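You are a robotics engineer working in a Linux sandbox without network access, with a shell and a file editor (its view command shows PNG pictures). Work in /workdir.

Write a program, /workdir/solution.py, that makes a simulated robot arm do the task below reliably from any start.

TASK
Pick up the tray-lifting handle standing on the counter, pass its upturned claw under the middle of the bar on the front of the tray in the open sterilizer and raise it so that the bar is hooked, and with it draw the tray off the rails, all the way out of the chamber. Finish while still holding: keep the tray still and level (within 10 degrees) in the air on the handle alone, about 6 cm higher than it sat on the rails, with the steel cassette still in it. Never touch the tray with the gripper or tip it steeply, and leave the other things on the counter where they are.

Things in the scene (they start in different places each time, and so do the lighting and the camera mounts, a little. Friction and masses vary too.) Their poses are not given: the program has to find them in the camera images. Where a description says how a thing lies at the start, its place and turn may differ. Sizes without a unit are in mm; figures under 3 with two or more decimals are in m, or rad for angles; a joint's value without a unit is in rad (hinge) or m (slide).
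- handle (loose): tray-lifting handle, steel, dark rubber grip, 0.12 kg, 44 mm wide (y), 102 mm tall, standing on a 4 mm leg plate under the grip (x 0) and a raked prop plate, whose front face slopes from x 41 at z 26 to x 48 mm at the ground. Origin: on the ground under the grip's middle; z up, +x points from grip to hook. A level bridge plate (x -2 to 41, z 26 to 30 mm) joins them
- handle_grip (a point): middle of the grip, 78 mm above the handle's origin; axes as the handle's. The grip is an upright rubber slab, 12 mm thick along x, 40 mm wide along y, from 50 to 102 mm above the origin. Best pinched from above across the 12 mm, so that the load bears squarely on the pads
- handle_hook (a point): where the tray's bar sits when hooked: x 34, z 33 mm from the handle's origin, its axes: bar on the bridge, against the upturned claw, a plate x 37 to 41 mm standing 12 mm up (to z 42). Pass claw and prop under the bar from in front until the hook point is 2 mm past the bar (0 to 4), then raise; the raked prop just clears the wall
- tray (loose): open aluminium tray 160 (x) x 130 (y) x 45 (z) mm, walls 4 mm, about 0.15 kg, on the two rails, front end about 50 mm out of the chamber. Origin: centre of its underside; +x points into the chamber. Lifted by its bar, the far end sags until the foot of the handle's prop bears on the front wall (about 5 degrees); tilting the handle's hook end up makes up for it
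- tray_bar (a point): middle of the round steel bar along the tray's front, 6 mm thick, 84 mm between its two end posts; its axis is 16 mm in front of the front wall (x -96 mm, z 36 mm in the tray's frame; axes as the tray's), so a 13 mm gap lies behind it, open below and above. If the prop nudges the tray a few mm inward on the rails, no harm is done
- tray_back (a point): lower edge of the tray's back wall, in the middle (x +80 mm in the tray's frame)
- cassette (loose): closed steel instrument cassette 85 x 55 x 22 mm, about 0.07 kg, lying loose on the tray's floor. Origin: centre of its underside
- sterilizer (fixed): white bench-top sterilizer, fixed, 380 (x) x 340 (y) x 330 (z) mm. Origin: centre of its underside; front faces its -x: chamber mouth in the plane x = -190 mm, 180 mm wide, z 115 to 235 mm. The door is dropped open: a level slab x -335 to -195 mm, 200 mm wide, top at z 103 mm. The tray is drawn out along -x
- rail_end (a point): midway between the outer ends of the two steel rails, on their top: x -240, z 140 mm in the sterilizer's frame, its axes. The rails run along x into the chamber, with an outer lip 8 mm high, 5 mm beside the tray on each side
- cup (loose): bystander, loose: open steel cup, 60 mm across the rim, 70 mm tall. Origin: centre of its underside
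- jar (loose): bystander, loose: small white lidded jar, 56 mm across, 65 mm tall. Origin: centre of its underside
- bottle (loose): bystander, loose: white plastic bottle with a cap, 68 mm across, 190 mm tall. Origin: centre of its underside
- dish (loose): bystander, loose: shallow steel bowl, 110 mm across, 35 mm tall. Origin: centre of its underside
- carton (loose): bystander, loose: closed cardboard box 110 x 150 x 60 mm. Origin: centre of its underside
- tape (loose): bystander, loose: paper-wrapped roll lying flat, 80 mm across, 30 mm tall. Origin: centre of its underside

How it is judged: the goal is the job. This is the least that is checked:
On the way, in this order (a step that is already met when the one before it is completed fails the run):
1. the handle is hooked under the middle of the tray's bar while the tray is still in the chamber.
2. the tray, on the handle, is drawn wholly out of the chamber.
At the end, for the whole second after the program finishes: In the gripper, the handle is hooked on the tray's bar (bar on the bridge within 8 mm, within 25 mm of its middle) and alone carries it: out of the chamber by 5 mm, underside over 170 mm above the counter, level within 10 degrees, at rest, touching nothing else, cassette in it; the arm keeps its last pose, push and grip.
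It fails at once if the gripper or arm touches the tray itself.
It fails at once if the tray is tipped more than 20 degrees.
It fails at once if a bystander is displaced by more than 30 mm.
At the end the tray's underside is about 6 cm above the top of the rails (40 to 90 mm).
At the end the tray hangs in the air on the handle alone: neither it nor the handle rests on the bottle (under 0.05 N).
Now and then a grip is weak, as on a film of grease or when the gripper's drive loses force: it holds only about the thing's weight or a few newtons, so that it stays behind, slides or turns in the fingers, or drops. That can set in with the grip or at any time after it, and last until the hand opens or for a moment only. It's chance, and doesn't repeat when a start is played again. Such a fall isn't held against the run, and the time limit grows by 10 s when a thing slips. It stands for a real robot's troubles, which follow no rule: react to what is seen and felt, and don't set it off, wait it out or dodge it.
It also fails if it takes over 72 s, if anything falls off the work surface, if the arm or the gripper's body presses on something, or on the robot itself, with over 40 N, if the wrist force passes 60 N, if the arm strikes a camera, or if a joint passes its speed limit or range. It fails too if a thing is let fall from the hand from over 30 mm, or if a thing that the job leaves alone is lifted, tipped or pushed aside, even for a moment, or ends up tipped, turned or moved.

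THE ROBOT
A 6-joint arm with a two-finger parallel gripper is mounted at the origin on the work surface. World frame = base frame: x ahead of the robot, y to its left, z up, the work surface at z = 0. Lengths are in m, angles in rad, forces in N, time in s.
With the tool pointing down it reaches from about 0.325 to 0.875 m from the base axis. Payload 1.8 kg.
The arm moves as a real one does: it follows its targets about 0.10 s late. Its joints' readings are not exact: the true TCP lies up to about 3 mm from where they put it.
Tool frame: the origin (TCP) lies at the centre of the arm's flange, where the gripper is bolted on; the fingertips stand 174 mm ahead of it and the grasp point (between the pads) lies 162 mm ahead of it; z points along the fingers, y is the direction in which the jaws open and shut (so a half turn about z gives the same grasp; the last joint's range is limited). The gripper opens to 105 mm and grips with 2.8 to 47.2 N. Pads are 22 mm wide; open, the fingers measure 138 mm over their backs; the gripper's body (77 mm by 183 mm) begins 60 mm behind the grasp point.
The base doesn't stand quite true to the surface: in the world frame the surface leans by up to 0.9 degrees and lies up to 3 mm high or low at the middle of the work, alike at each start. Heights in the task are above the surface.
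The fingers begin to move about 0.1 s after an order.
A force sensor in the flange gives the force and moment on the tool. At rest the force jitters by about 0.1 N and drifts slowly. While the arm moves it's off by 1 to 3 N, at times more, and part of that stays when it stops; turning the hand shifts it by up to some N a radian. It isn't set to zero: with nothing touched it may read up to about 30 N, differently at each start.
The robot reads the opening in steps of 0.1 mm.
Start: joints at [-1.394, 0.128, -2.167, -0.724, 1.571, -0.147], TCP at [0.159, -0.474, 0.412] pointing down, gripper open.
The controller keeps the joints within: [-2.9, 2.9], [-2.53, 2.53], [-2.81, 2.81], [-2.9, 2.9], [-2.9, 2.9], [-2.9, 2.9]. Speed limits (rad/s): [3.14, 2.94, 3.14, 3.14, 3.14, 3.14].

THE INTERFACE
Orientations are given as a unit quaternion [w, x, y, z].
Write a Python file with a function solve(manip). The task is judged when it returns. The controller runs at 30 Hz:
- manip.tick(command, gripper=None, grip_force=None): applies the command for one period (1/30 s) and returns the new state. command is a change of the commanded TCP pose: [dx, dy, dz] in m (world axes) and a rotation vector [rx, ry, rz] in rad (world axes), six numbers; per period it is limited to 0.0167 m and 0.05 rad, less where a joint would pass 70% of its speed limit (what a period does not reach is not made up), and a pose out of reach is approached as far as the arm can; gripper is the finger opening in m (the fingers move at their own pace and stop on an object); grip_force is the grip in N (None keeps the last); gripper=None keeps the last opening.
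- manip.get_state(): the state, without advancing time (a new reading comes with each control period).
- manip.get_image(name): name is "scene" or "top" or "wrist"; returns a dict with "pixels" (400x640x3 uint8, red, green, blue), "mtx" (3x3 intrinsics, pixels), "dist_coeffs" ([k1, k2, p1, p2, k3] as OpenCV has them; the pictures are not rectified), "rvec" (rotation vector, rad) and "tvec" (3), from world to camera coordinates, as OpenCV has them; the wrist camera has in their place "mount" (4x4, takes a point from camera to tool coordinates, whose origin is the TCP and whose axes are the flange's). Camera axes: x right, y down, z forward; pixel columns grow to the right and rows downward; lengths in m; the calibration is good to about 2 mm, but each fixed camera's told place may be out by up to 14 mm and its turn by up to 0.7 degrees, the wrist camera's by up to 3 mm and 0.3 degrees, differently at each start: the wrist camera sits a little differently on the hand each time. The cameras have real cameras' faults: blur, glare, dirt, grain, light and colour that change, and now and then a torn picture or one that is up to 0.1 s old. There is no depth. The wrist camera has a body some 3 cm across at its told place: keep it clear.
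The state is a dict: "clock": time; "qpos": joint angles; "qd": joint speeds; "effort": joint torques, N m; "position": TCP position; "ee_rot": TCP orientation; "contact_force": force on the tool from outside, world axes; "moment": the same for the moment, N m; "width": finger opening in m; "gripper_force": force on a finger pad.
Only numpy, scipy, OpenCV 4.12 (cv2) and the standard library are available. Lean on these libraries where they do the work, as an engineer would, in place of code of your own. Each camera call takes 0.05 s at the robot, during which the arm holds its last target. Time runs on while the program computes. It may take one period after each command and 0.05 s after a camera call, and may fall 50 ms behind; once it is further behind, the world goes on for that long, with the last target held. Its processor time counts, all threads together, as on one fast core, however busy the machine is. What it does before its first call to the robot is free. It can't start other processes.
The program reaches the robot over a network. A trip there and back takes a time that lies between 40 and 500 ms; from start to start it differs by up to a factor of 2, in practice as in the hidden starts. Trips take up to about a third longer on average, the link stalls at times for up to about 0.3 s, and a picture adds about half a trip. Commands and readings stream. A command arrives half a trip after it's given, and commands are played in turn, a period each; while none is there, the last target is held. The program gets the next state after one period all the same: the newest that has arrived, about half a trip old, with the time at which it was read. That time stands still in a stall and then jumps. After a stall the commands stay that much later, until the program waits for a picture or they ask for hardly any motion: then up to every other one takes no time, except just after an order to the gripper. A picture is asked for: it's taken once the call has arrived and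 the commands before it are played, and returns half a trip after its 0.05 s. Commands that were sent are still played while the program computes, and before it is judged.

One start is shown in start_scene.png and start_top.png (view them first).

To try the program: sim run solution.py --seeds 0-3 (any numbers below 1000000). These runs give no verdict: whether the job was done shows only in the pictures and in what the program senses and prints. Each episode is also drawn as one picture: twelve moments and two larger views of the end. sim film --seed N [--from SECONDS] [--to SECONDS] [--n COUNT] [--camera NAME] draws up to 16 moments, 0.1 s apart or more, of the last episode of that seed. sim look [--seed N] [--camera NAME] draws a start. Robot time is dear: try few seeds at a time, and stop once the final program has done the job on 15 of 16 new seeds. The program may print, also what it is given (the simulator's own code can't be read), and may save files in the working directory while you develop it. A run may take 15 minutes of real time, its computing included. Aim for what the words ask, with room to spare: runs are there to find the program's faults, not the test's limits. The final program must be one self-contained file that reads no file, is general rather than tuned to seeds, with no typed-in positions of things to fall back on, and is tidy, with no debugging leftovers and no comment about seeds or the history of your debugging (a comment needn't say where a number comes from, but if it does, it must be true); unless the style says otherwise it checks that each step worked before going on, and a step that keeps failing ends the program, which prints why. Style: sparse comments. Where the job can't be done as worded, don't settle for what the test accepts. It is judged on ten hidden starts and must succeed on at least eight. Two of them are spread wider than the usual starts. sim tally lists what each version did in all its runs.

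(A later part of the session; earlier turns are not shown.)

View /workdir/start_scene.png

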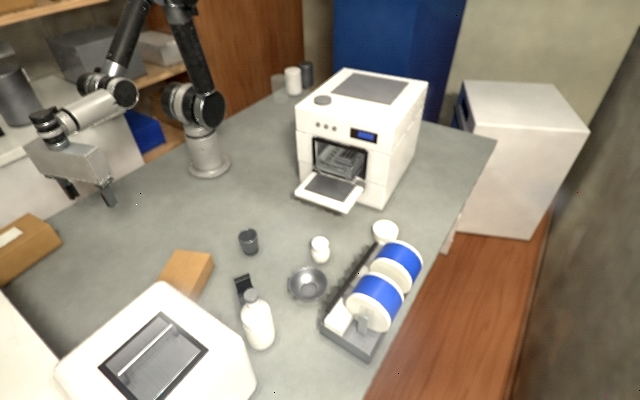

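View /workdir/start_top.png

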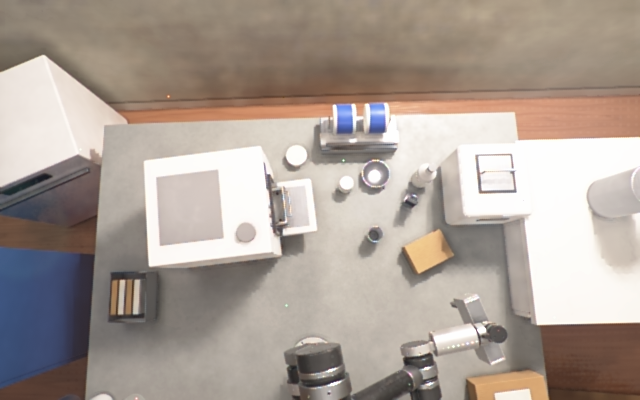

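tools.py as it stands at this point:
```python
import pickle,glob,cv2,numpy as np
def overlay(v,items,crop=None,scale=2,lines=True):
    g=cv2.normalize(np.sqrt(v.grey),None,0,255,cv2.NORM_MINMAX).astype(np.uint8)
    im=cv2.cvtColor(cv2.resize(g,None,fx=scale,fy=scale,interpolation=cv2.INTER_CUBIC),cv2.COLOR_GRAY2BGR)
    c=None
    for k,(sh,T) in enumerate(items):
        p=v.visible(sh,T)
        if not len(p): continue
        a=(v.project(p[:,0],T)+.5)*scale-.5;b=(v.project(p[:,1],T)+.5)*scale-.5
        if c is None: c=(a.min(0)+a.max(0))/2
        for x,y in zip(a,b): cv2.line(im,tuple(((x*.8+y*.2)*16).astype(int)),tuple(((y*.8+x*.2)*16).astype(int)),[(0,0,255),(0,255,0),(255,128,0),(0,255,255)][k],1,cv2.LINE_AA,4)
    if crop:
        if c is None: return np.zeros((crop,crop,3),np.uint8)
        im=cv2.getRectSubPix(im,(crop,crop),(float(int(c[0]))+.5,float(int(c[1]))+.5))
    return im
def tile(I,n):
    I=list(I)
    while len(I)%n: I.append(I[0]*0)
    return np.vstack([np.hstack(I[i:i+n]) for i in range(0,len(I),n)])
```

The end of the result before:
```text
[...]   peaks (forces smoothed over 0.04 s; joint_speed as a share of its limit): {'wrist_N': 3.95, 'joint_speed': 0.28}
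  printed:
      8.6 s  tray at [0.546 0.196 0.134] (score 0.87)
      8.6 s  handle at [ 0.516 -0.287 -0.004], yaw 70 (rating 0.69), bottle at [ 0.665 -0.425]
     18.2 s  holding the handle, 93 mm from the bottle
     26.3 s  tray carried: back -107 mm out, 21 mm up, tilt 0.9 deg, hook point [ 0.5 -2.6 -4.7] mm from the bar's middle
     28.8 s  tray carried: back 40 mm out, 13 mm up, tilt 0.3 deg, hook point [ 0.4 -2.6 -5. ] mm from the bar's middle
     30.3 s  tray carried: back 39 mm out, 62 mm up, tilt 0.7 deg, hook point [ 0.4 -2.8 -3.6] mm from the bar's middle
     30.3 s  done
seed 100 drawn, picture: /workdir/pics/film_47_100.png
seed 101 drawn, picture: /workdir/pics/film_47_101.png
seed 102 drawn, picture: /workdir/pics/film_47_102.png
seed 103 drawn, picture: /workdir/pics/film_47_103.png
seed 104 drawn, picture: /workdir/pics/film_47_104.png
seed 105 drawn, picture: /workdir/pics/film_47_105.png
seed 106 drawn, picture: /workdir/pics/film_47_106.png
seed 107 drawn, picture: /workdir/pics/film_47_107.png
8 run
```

```bash
cd /workdir; sim run solution.py --seeds 108-115 > final2.txt; cut -c1-150 final2.txt; python3 - <<'E'
import cv2,glob,numpy as np
from tools import tile
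F=[sorted(glob.glob(f'pics/film_*_{s}.png'))[-1] for s in range(100,116)]
I=[]
for s,f in zip(range(100,116),F):
    a=cv2.imread(f); o=np.hstack([a[:225,:300][40:225,60:280],a[450:675,900:][40:225,60:280]]); w=cv2.resize(a[675:,:600],(440,330)); o=np.vstack([o,w[60:300]]); cv2.putText(o,str(s),(5,20),0,.7,(0,255,255),2); I.append(o)
cv2.imwrite('m.png',tile(I,4))
E
```

View /workdir/m.png

```text
seed 108: ran (41.16 s, 4.13 s of it while the program computed)
  peaks (forces smoothed over 0.04 s; joint_speed as a share of its limit): {'wrist_N': 4.9, 'joint_speed': 0.42}
  printed:
      9.2 s  tray at [0.599 0.207 0.132] (score 0.92)
      9.2 s  handle at [ 0.44  -0.136 -0.001], yaw -2 (rating 0.64), bottle at [ 0.66 -0.42]
     19.6 s  setback: the grip is weak
     27.3 s  holding the handle, 241 mm from the bottle
     35.8 s  tray carried: back -100 mm out, 21 mm up, tilt 0.5 deg, hook point [ 1.9 -0.5 -3.3] mm from the bar's middle
     38.1 s  tray carried: back 39 mm out, 11 mm up, tilt 0.7 deg, hook point [ 0.6 -1.   0.2] mm from the bar's middle
     39.7 s  tray carried: back 40 mm out, 62 mm up, tilt 0.0 deg, hook point [ 0.6 -1.1  0. ] mm from the bar's middle
     39.7 s  done
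seed 109: ran (34.44 s, 4.08 s of it while the program computed)
  peaks (forces smoothed over 0.04 s; joint_speed as a share of its limit): {'wrist_N': 4.29, 'joint_speed': 0.43}
  printed:
      9.4 s  tray at [0.502 0.287 0.134] (score 1.08)
      9.4 s  handle at [ 0.714 -0.022  0.001], yaw -162 (rating 0.53), bottle at [ 0.675 -0.415]
     19.9 s  holding the handle, 307 mm from the bottle
     29.0 s  tray carried: back -107 mm out, 18 mm up, tilt 0.3 deg, hook point [ 1.   0.8 -2.8] mm from the bar's middle
     31.4 s  tray carried: back 40 mm out, 14 mm up, tilt 0.4 deg, hook point [ 1.4  0.8 -4.1] mm from the bar's middle
     33.0 s  tray carried: back 40 mm out, 62 mm up, tilt 0.3 deg, hook point [ 1.3  0.8 -3.2] mm from the bar's middle
     33.0 s  done
seed 110: ran (34.79 s, 4.03 s of it while the program computed)
  peaks (forces smoothed over 0.04 s; joint_speed as a share of its limit): {'wrist_N': 4.4, 'joint_speed': 0.41}
  printed:
      8.5 s  tray at [0.596 0.167 0.135] (score 1.01)
      8.5 s  handle at [ 0.513 -0.061 -0.002], yaw -86 (rating 0.58), bottle at [ 0.61 -0.42]
     19.7 s  holding the handle, 240 mm from the bottle
     29.4 s  tray carried: back -107 mm out, 20 mm up, tilt 0.5 deg, hook point [ 1.1  0.2 -4. ] mm from the bar's middle
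     31.8 s  tray carried: back 40 mm out, 14 mm up, tilt 0.0 deg, hook point [ 1.7  0.4 -4.9] mm from the bar's middle
     33.4 s  tray carried: back 40 mm out, 62 mm up, tilt 0.3 deg, hook point [ 1.6  0.2 -5.2] mm from the bar's middle
     33.4 s  done
seed 111: ran (45.12 s, 4.19 s of it while the program computed)
  peaks (forces smoothed over 0.04 s; joint_speed as a share of its limit): {'wrist_N': 4.5, 'joint_speed': 0.43}
  printed:
      9.1 s  tray at [0.544 0.286 0.135] (score 1.22)
      9.1 s  handle at [ 0.541 -0.003 -0.002], yaw -122 (rating 0.69), bottle at [ 0.68  -0.425]
     19.8 s  holding the handle, 328 mm from the bottle
     24.8 s  setback: the grip is weak
     32.9 s  holding the handle, 441 mm from the bottle
     39.8 s  tray carried: back -107 mm out, 20 mm up, tilt 0.6 deg, hook point [ 1.4 -0.7 -5.7] mm from the bar's middle
     42.2 s  tray carried: back 40 mm out, 12 mm up, tilt 0.8 deg, hook point [ 1.1 -0.7 -4.8] mm from the bar's middle
     43.7 s  tray carried: back 40 mm out, 63 mm up, tilt 0.4 deg, hook point [ 1.3 -0.6 -6. ] mm from the bar's middle
     43.7 s  done
seed 112: ran (32.1 s, 4.02 s of it while the program computed)
  peaks (forces smoothed over 0.04 s; joint_speed as a share of its limit): {'wrist_N': 5.06, 'joint_speed': 0.28}
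  printed:
      9.0 s  tray at [0.501 0.212 0.135] (score 0.92)
      9.0 s  handle at [ 0.553 -0.293 -0.   ], yaw 80 (rating 0.63), bottle at [ 0.6  -0.45]
     18.6 s  holding the handle, 33 mm from the bottle
     26.8 s  tray carried: back -99 mm out, 17 mm up, tilt 1.2 deg, hook point [ 0.8  1.9 -2.8] mm from the bar's middle
     29.2 s  tray carried: back 40 mm out, 13 mm up, tilt 0.4 deg, hook point [ 0.7  1.4 -1.5] mm from the bar's middle
     30.6 s  tray carried: back 41 mm out, 62 mm up, tilt 0.2 deg, hook point [ 0.8  1.4 -1.4] mm from the bar's middle
     30.6 s  done
seed 113: ran (38.5 s, 4.21 s of it while the program computed)
  peaks (forces smoothed over 0.04 s; joint_speed as a share of its limit): {'wrist_N': 3.97, 'joint_speed': 0.31}
  printed:
      8.5 s  tray at [0.578 0.149 0.13 ] (score 0.64)
      8.5 s  handle at [ 0.507 -0.268 -0.002], yaw 56 (rating 0.63), bottle at [ 0.695 -0.425]
     18.3 s  setback: the handle slipped in the fingers
     25.2 s  holding the handle, 124 mm from the bottle
     33.1 s  tray carried: back -108 mm out, 25 mm up, tilt 0.3 deg, hook point [ 0.8 -1.6 -4.6] mm from the bar's middle
     35.5 s  tray carried: back 40 mm out, 12 mm up, tilt 0.6 deg, hook point [ 0.2 -1.7 -3.1] mm from the bar's middle
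     37.0 s  tray carried: back 41 mm out, 64 mm up, tilt 0.7 deg, hook point [ 1.  -1.5 -5.8] mm from the bar's middle
     37.0 s  done
seed 114: ran (37.5 s, 4.33 s of it while the program computed)
  peaks (forces smoothed over 0.04 s; joint_speed as a share of its limit): {'wrist_N': 4.05, 'joint_speed': 0.28}
  printed:
      8.7 s  tray at [0.583 0.159 0.131] (score 0.93)
      8.7 s  handle at [ 0.595 -0.075 -0.002], yaw 101 (rating 0.72), bottle at [ 0.62 -0.46]
     17.8 s  setback: the handle slipped in the fingers
     24.8 s  holding the handle, 259 mm from the bottle
     32.2 s  tray carried: back -107 mm out, 24 mm up, tilt 0.3 deg, hook point [ 1.1 -0.4 -5.6] mm from the bar's middle
     34.6 s  tray carried: back 38 mm out, 11 mm up, tilt 1.1 deg, hook point [ 0.4 -0.4 -2.2] mm from the bar's middle
     36.1 s  tray carried: back 40 mm out, 61 mm up, tilt 0.1 deg, hook point [ 0.  -0.5 -1.6] mm from the bar's middle
     36.1 s  done
seed 115: ran (31.87 s, 4.28 s of it while the program computed)
  peaks (forces smoothed over 0.04 s; joint_speed as a share of its limit): {'wrist_N': 4.11, 'joint_speed': 0.41}
  printed:
      8.2 s  tray at [0.528 0.123 0.13 ] (score 0.92)
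      8.2 s  handle at [ 0.558 -0.133 -0.005], yaw 166 (rating 0.59), bottle at [ 0.65 -0.43]
     18.6 s  holding the handle, 203 mm from the bottle
     26.6 s  tray carried: back -99 mm out, 22 mm up, tilt 0.4 deg, hook point [ 1.4  1.2 -5.4] mm from the bar's middle
     29.0 s  tray carried: back 41 mm out, 14 mm up, tilt 0.4 deg, hook point [ 1.7  1.1 -6.6] mm from the bar's middle
     30.4 s  tray carried: back 39 mm out, 62 mm up, tilt 0.1 deg, hook point [ 1.7  1.2 -6.5] mm from the bar's middle
     30.4 s  done
seed 108 drawn, picture: /workdir/pics/film_55_108.png
seed 109 drawn, picture: /workdir/pics/film_55_109.png
seed 110 drawn, picture: /workdir/pics/film_55_110.png
seed 111 drawn, picture: /workdir/pics/film_55_111.png
seed 112 drawn, picture: /workdir/pics/film_55_112.png
seed 113 drawn, picture: /workdir/pics/film_55_113.png
seed 114 drawn, picture: /workdir/pics/film_55_114.png
seed 115 drawn, picture: /workdir/pics/film_55_115.png
8 run
```

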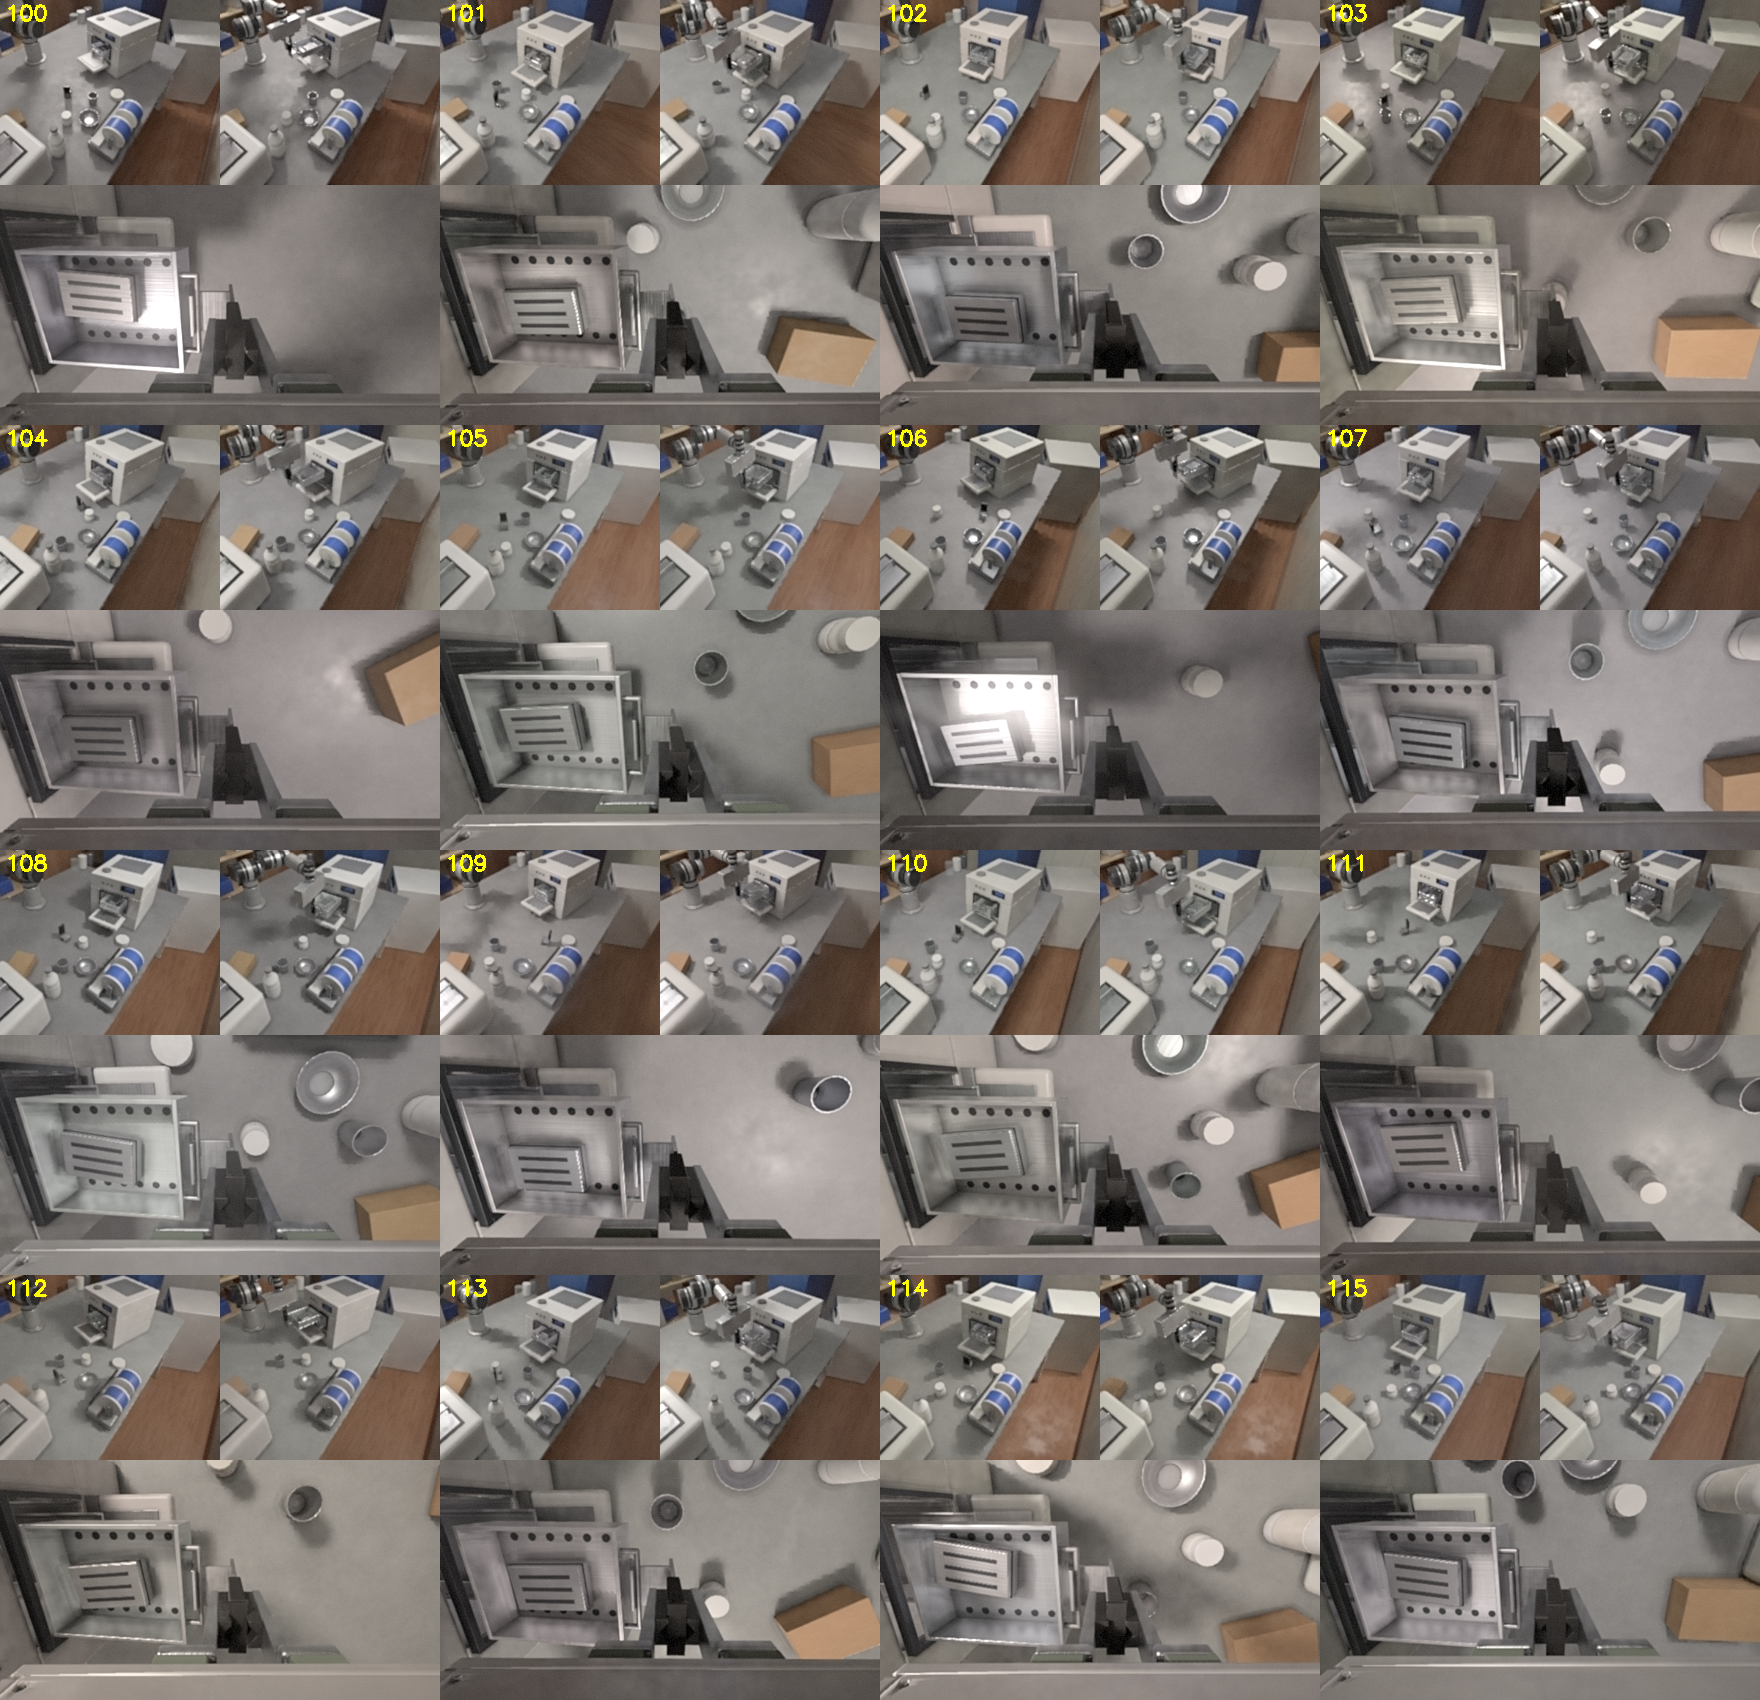

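```bash
cd /workdir; a=$(sim film --seed 113 --from 17.0 --to 18.4 --n 4 --camera wrist | awk '{print $2}'); b=$(sim film --seed 114 --from 16.5 --to 17.9 --n 4 --camera wrist | awk '{print $2}'); python3 -c "
import cv2,numpy as np
I=[cv2.imread('$a'),cv2.imread('$b')];cv2.imwrite('m.png',cv2.resize(np.vstack(I),None,fx=1.4,fy=1.4))"; sim tally | tail -25; grep -n '#' solution.py; grep -n 'open(\|seed\|pickle' solution.py; wc -l solution.py
```

View /workdir/m.png

```text
versions 1-7: 23 runs
version 8, f3.py: 1 runs, on seeds 12; peak wrist force 4 N, highest fall 2 mm, largest shift of a thing to be left alone 0 mm
version 9, f4.py: 1 runs, on seeds 13; peak wrist force 2 N, highest fall 0 mm, largest shift of a thing to be left alone 0 mm
version 10, f1.py: 1 runs, on seeds 14; peak wrist force 4 N, highest fall 0 mm, largest shift of a thing to be left alone 0 mm
version 11, f4.py: 1 runs, on seeds 13; peak wrist force 4 N, highest fall 1 mm, largest shift of a thing to be left alone 0 mm
version 12, f5.py: 1 runs, on seeds 46; peak wrist force 35 N, highest fall 29 mm, largest shift of a thing to be left alone 0 mm
version 13, exp.py: 4 runs, on seeds 13,21,43,49; peak wrist force 18 N, highest fall 19 mm, largest shift of a thing to be left alone 0 mm
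version 14, dev.py: 3 runs, on seeds 43,46,49; peak wrist force 4 N, highest fall 0 mm, largest shift of a thing to be left alone 0 mm
version 15, f3.py: 1 runs, on seeds 15; peak wrist force 5 N, highest fall 4 mm, largest shift of a thing to be left alone 0 mm
version 16, f6.py: 1 runs, on seeds 16; peak wrist force 24 N, highest fall 10 mm, largest shift of a thing to be left alone 0 mm
version 17, dev.py: 1 runs, on seeds 15; peak wrist force 5 N, highest fall 1 mm, largest shift of a thing to be left alone 0 mm
version 18, f6.py: 1 runs, on seeds 16; peak wrist force 4 N, highest fall 7 mm, largest shift of a thing to be left alone 0 mm
version 19, solution.py as it stands: 16 runs, on seeds 100-115; peak wrist force 5 N, highest fall 2 mm, largest shift of a thing to be left alone 0 mm
20:# ---------------------------------------------------------------- geometry
82:# ---------------------------------------------------------------- shapes, given in mm
141:# The edges that shift in the wrist picture when the handle slides; the grip's count double.
148:# Lid panel, knob, door plate, gasket, display, floor dots and bottle cap were measured in pictures.
199:# ---------------------------------------------------------------- vision
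430:# ---------------------------------------------------------------- arm
538:# ---------------------------------------------------------------- the job
570:        self.side = None        # which of the two grasps suits the last joint at the sterilizer
571:        self.handle = None      # where the handle stands, if that is known
572:        self.home = None        # where it stood on the counter
573:        self.hold = None        # its pose in the tool frame while it is held
574:        self.bar = None         # the bar at rest, while the claw is under it
575:        self.unloaded = None    # the moment at the flange before the tray is lifted
577:        self.view_yaw = -0.15   # alternates, so that the fingers hide other places the next time
613:    # finding things
695:    # the handle
706:        # Leaning so that the camera comes over the handle (lean > 0) makes a slip hard to see.
725:            # All recent views tell its height and which way round it stands, the newest its place.
755:        # While the handle still stands, its height is known and one picture fixes the rest.
796:    # the tray
834:        # The bar seats only with the handle upright: tilted, the tray jams between claw and prop.
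835:        # Until then the tilt, and afterwards a short pull, keep the hand off the sterilizer.
901 solution.py
```

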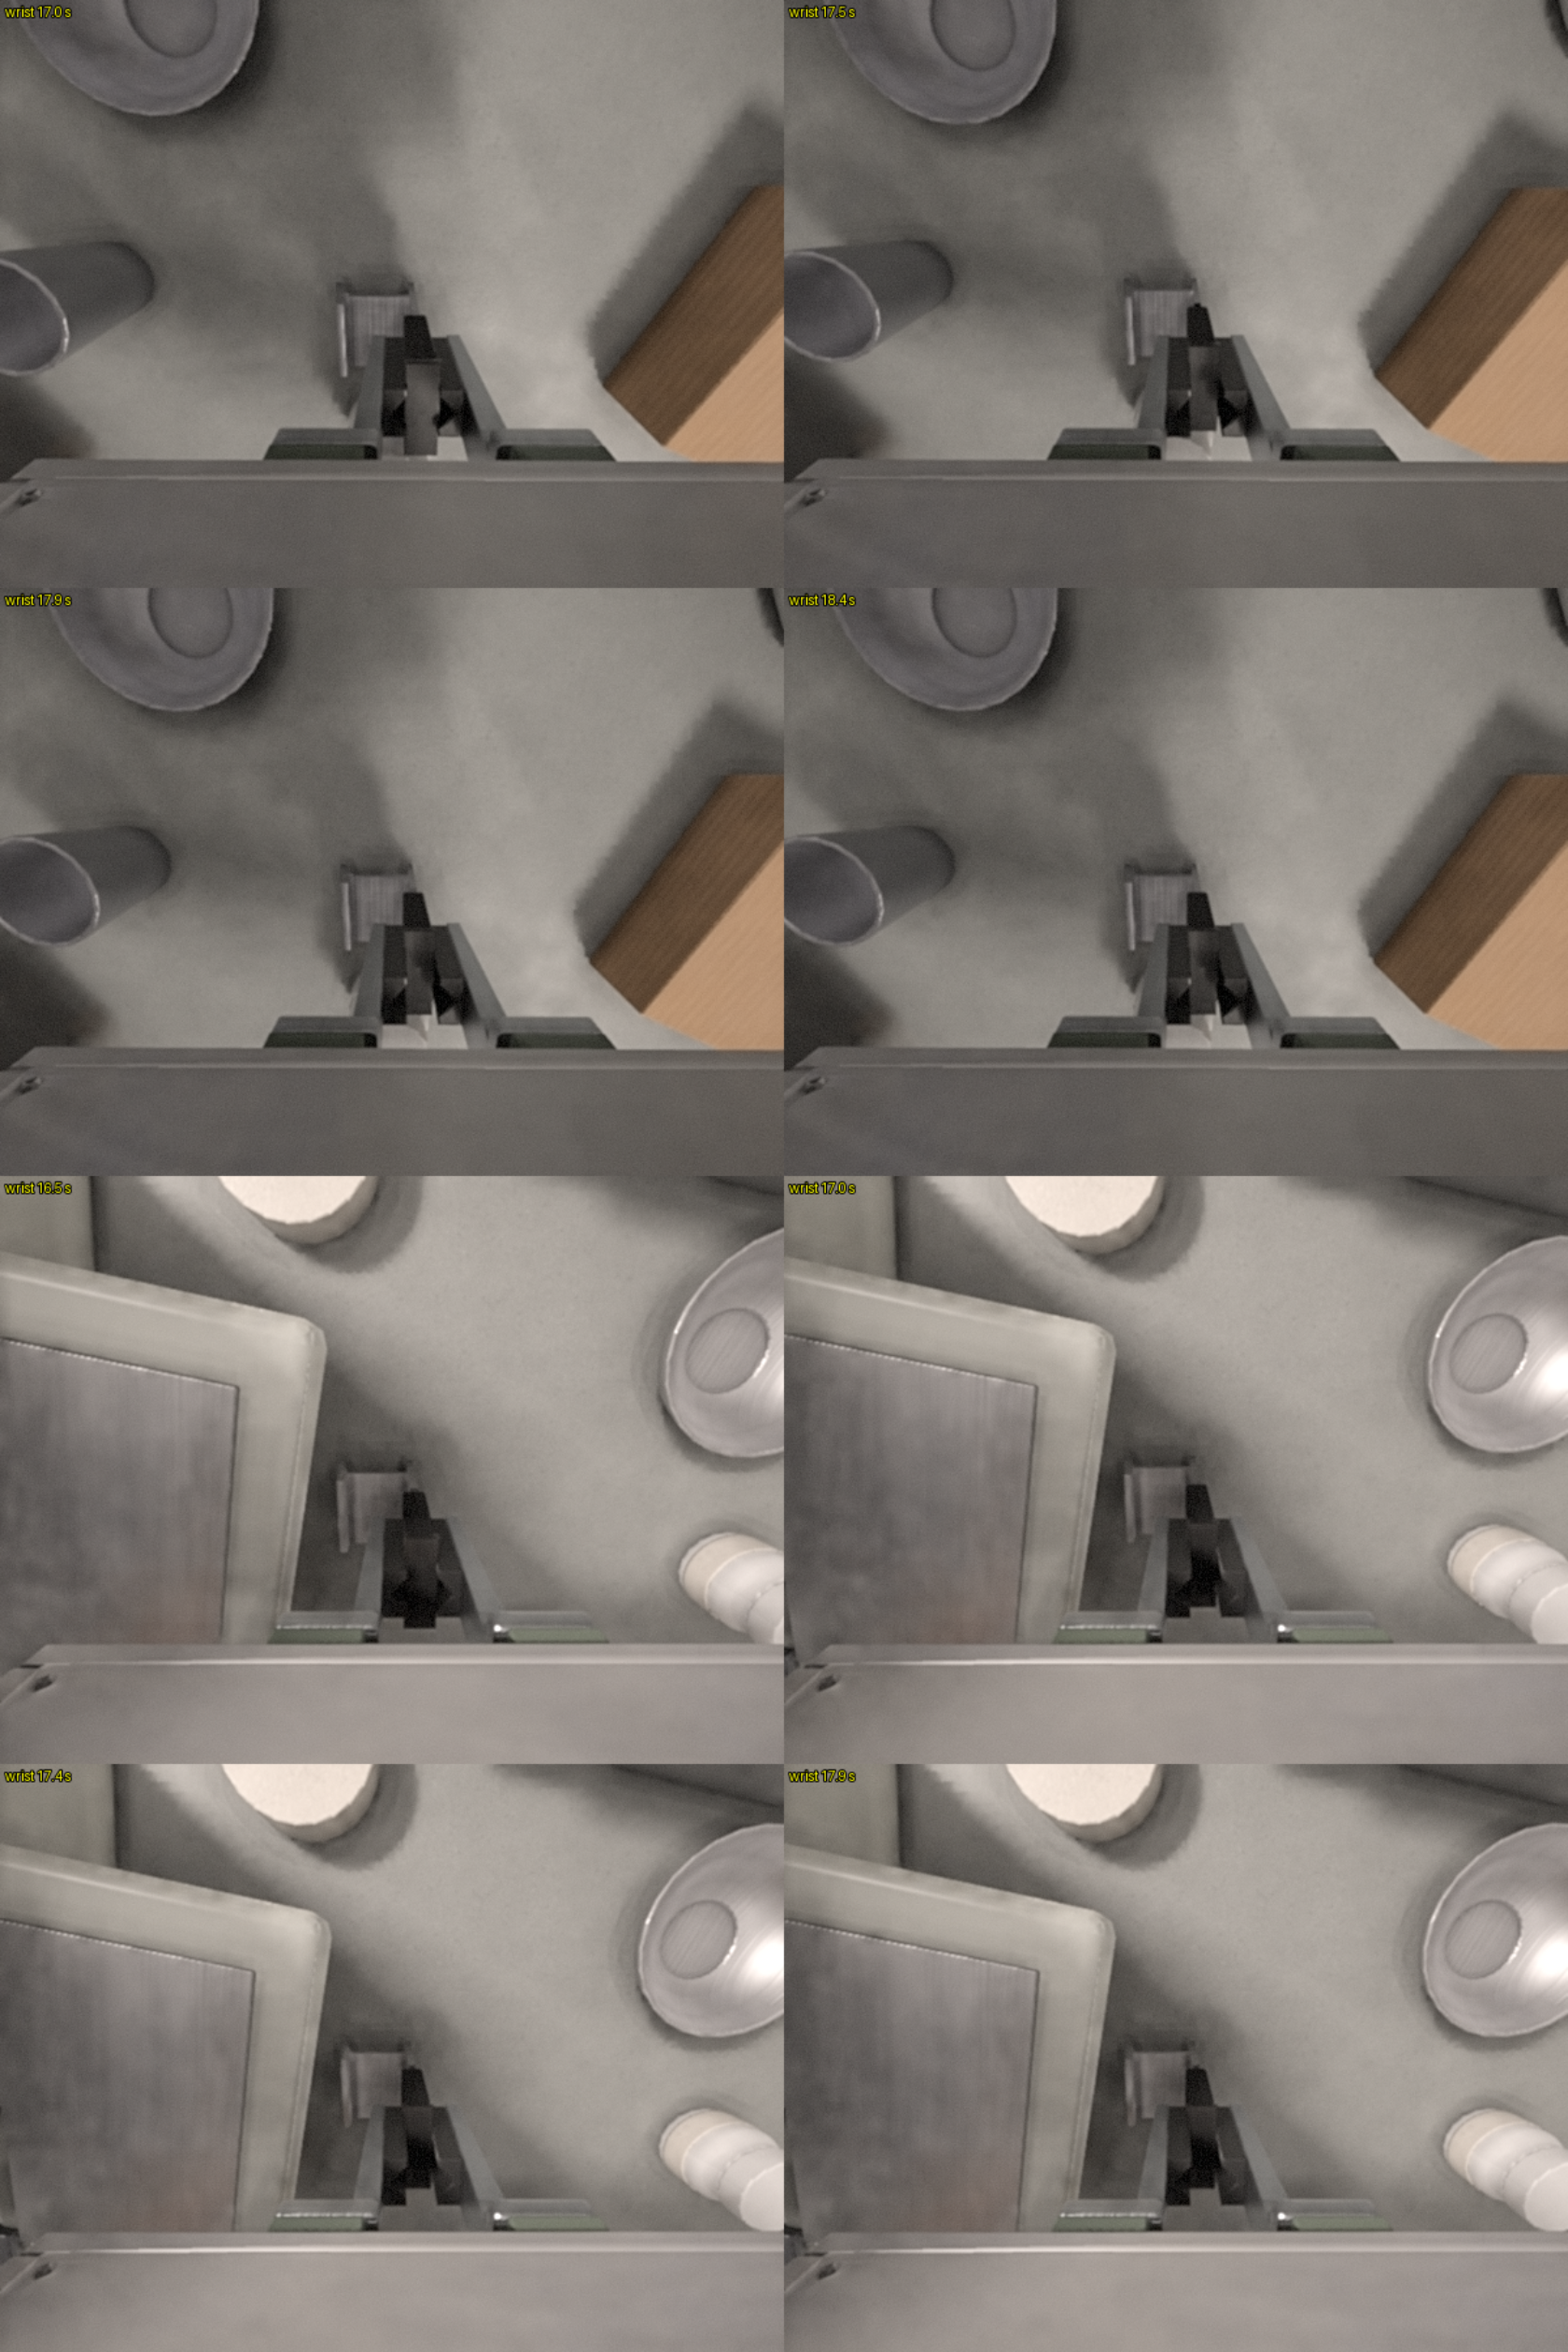

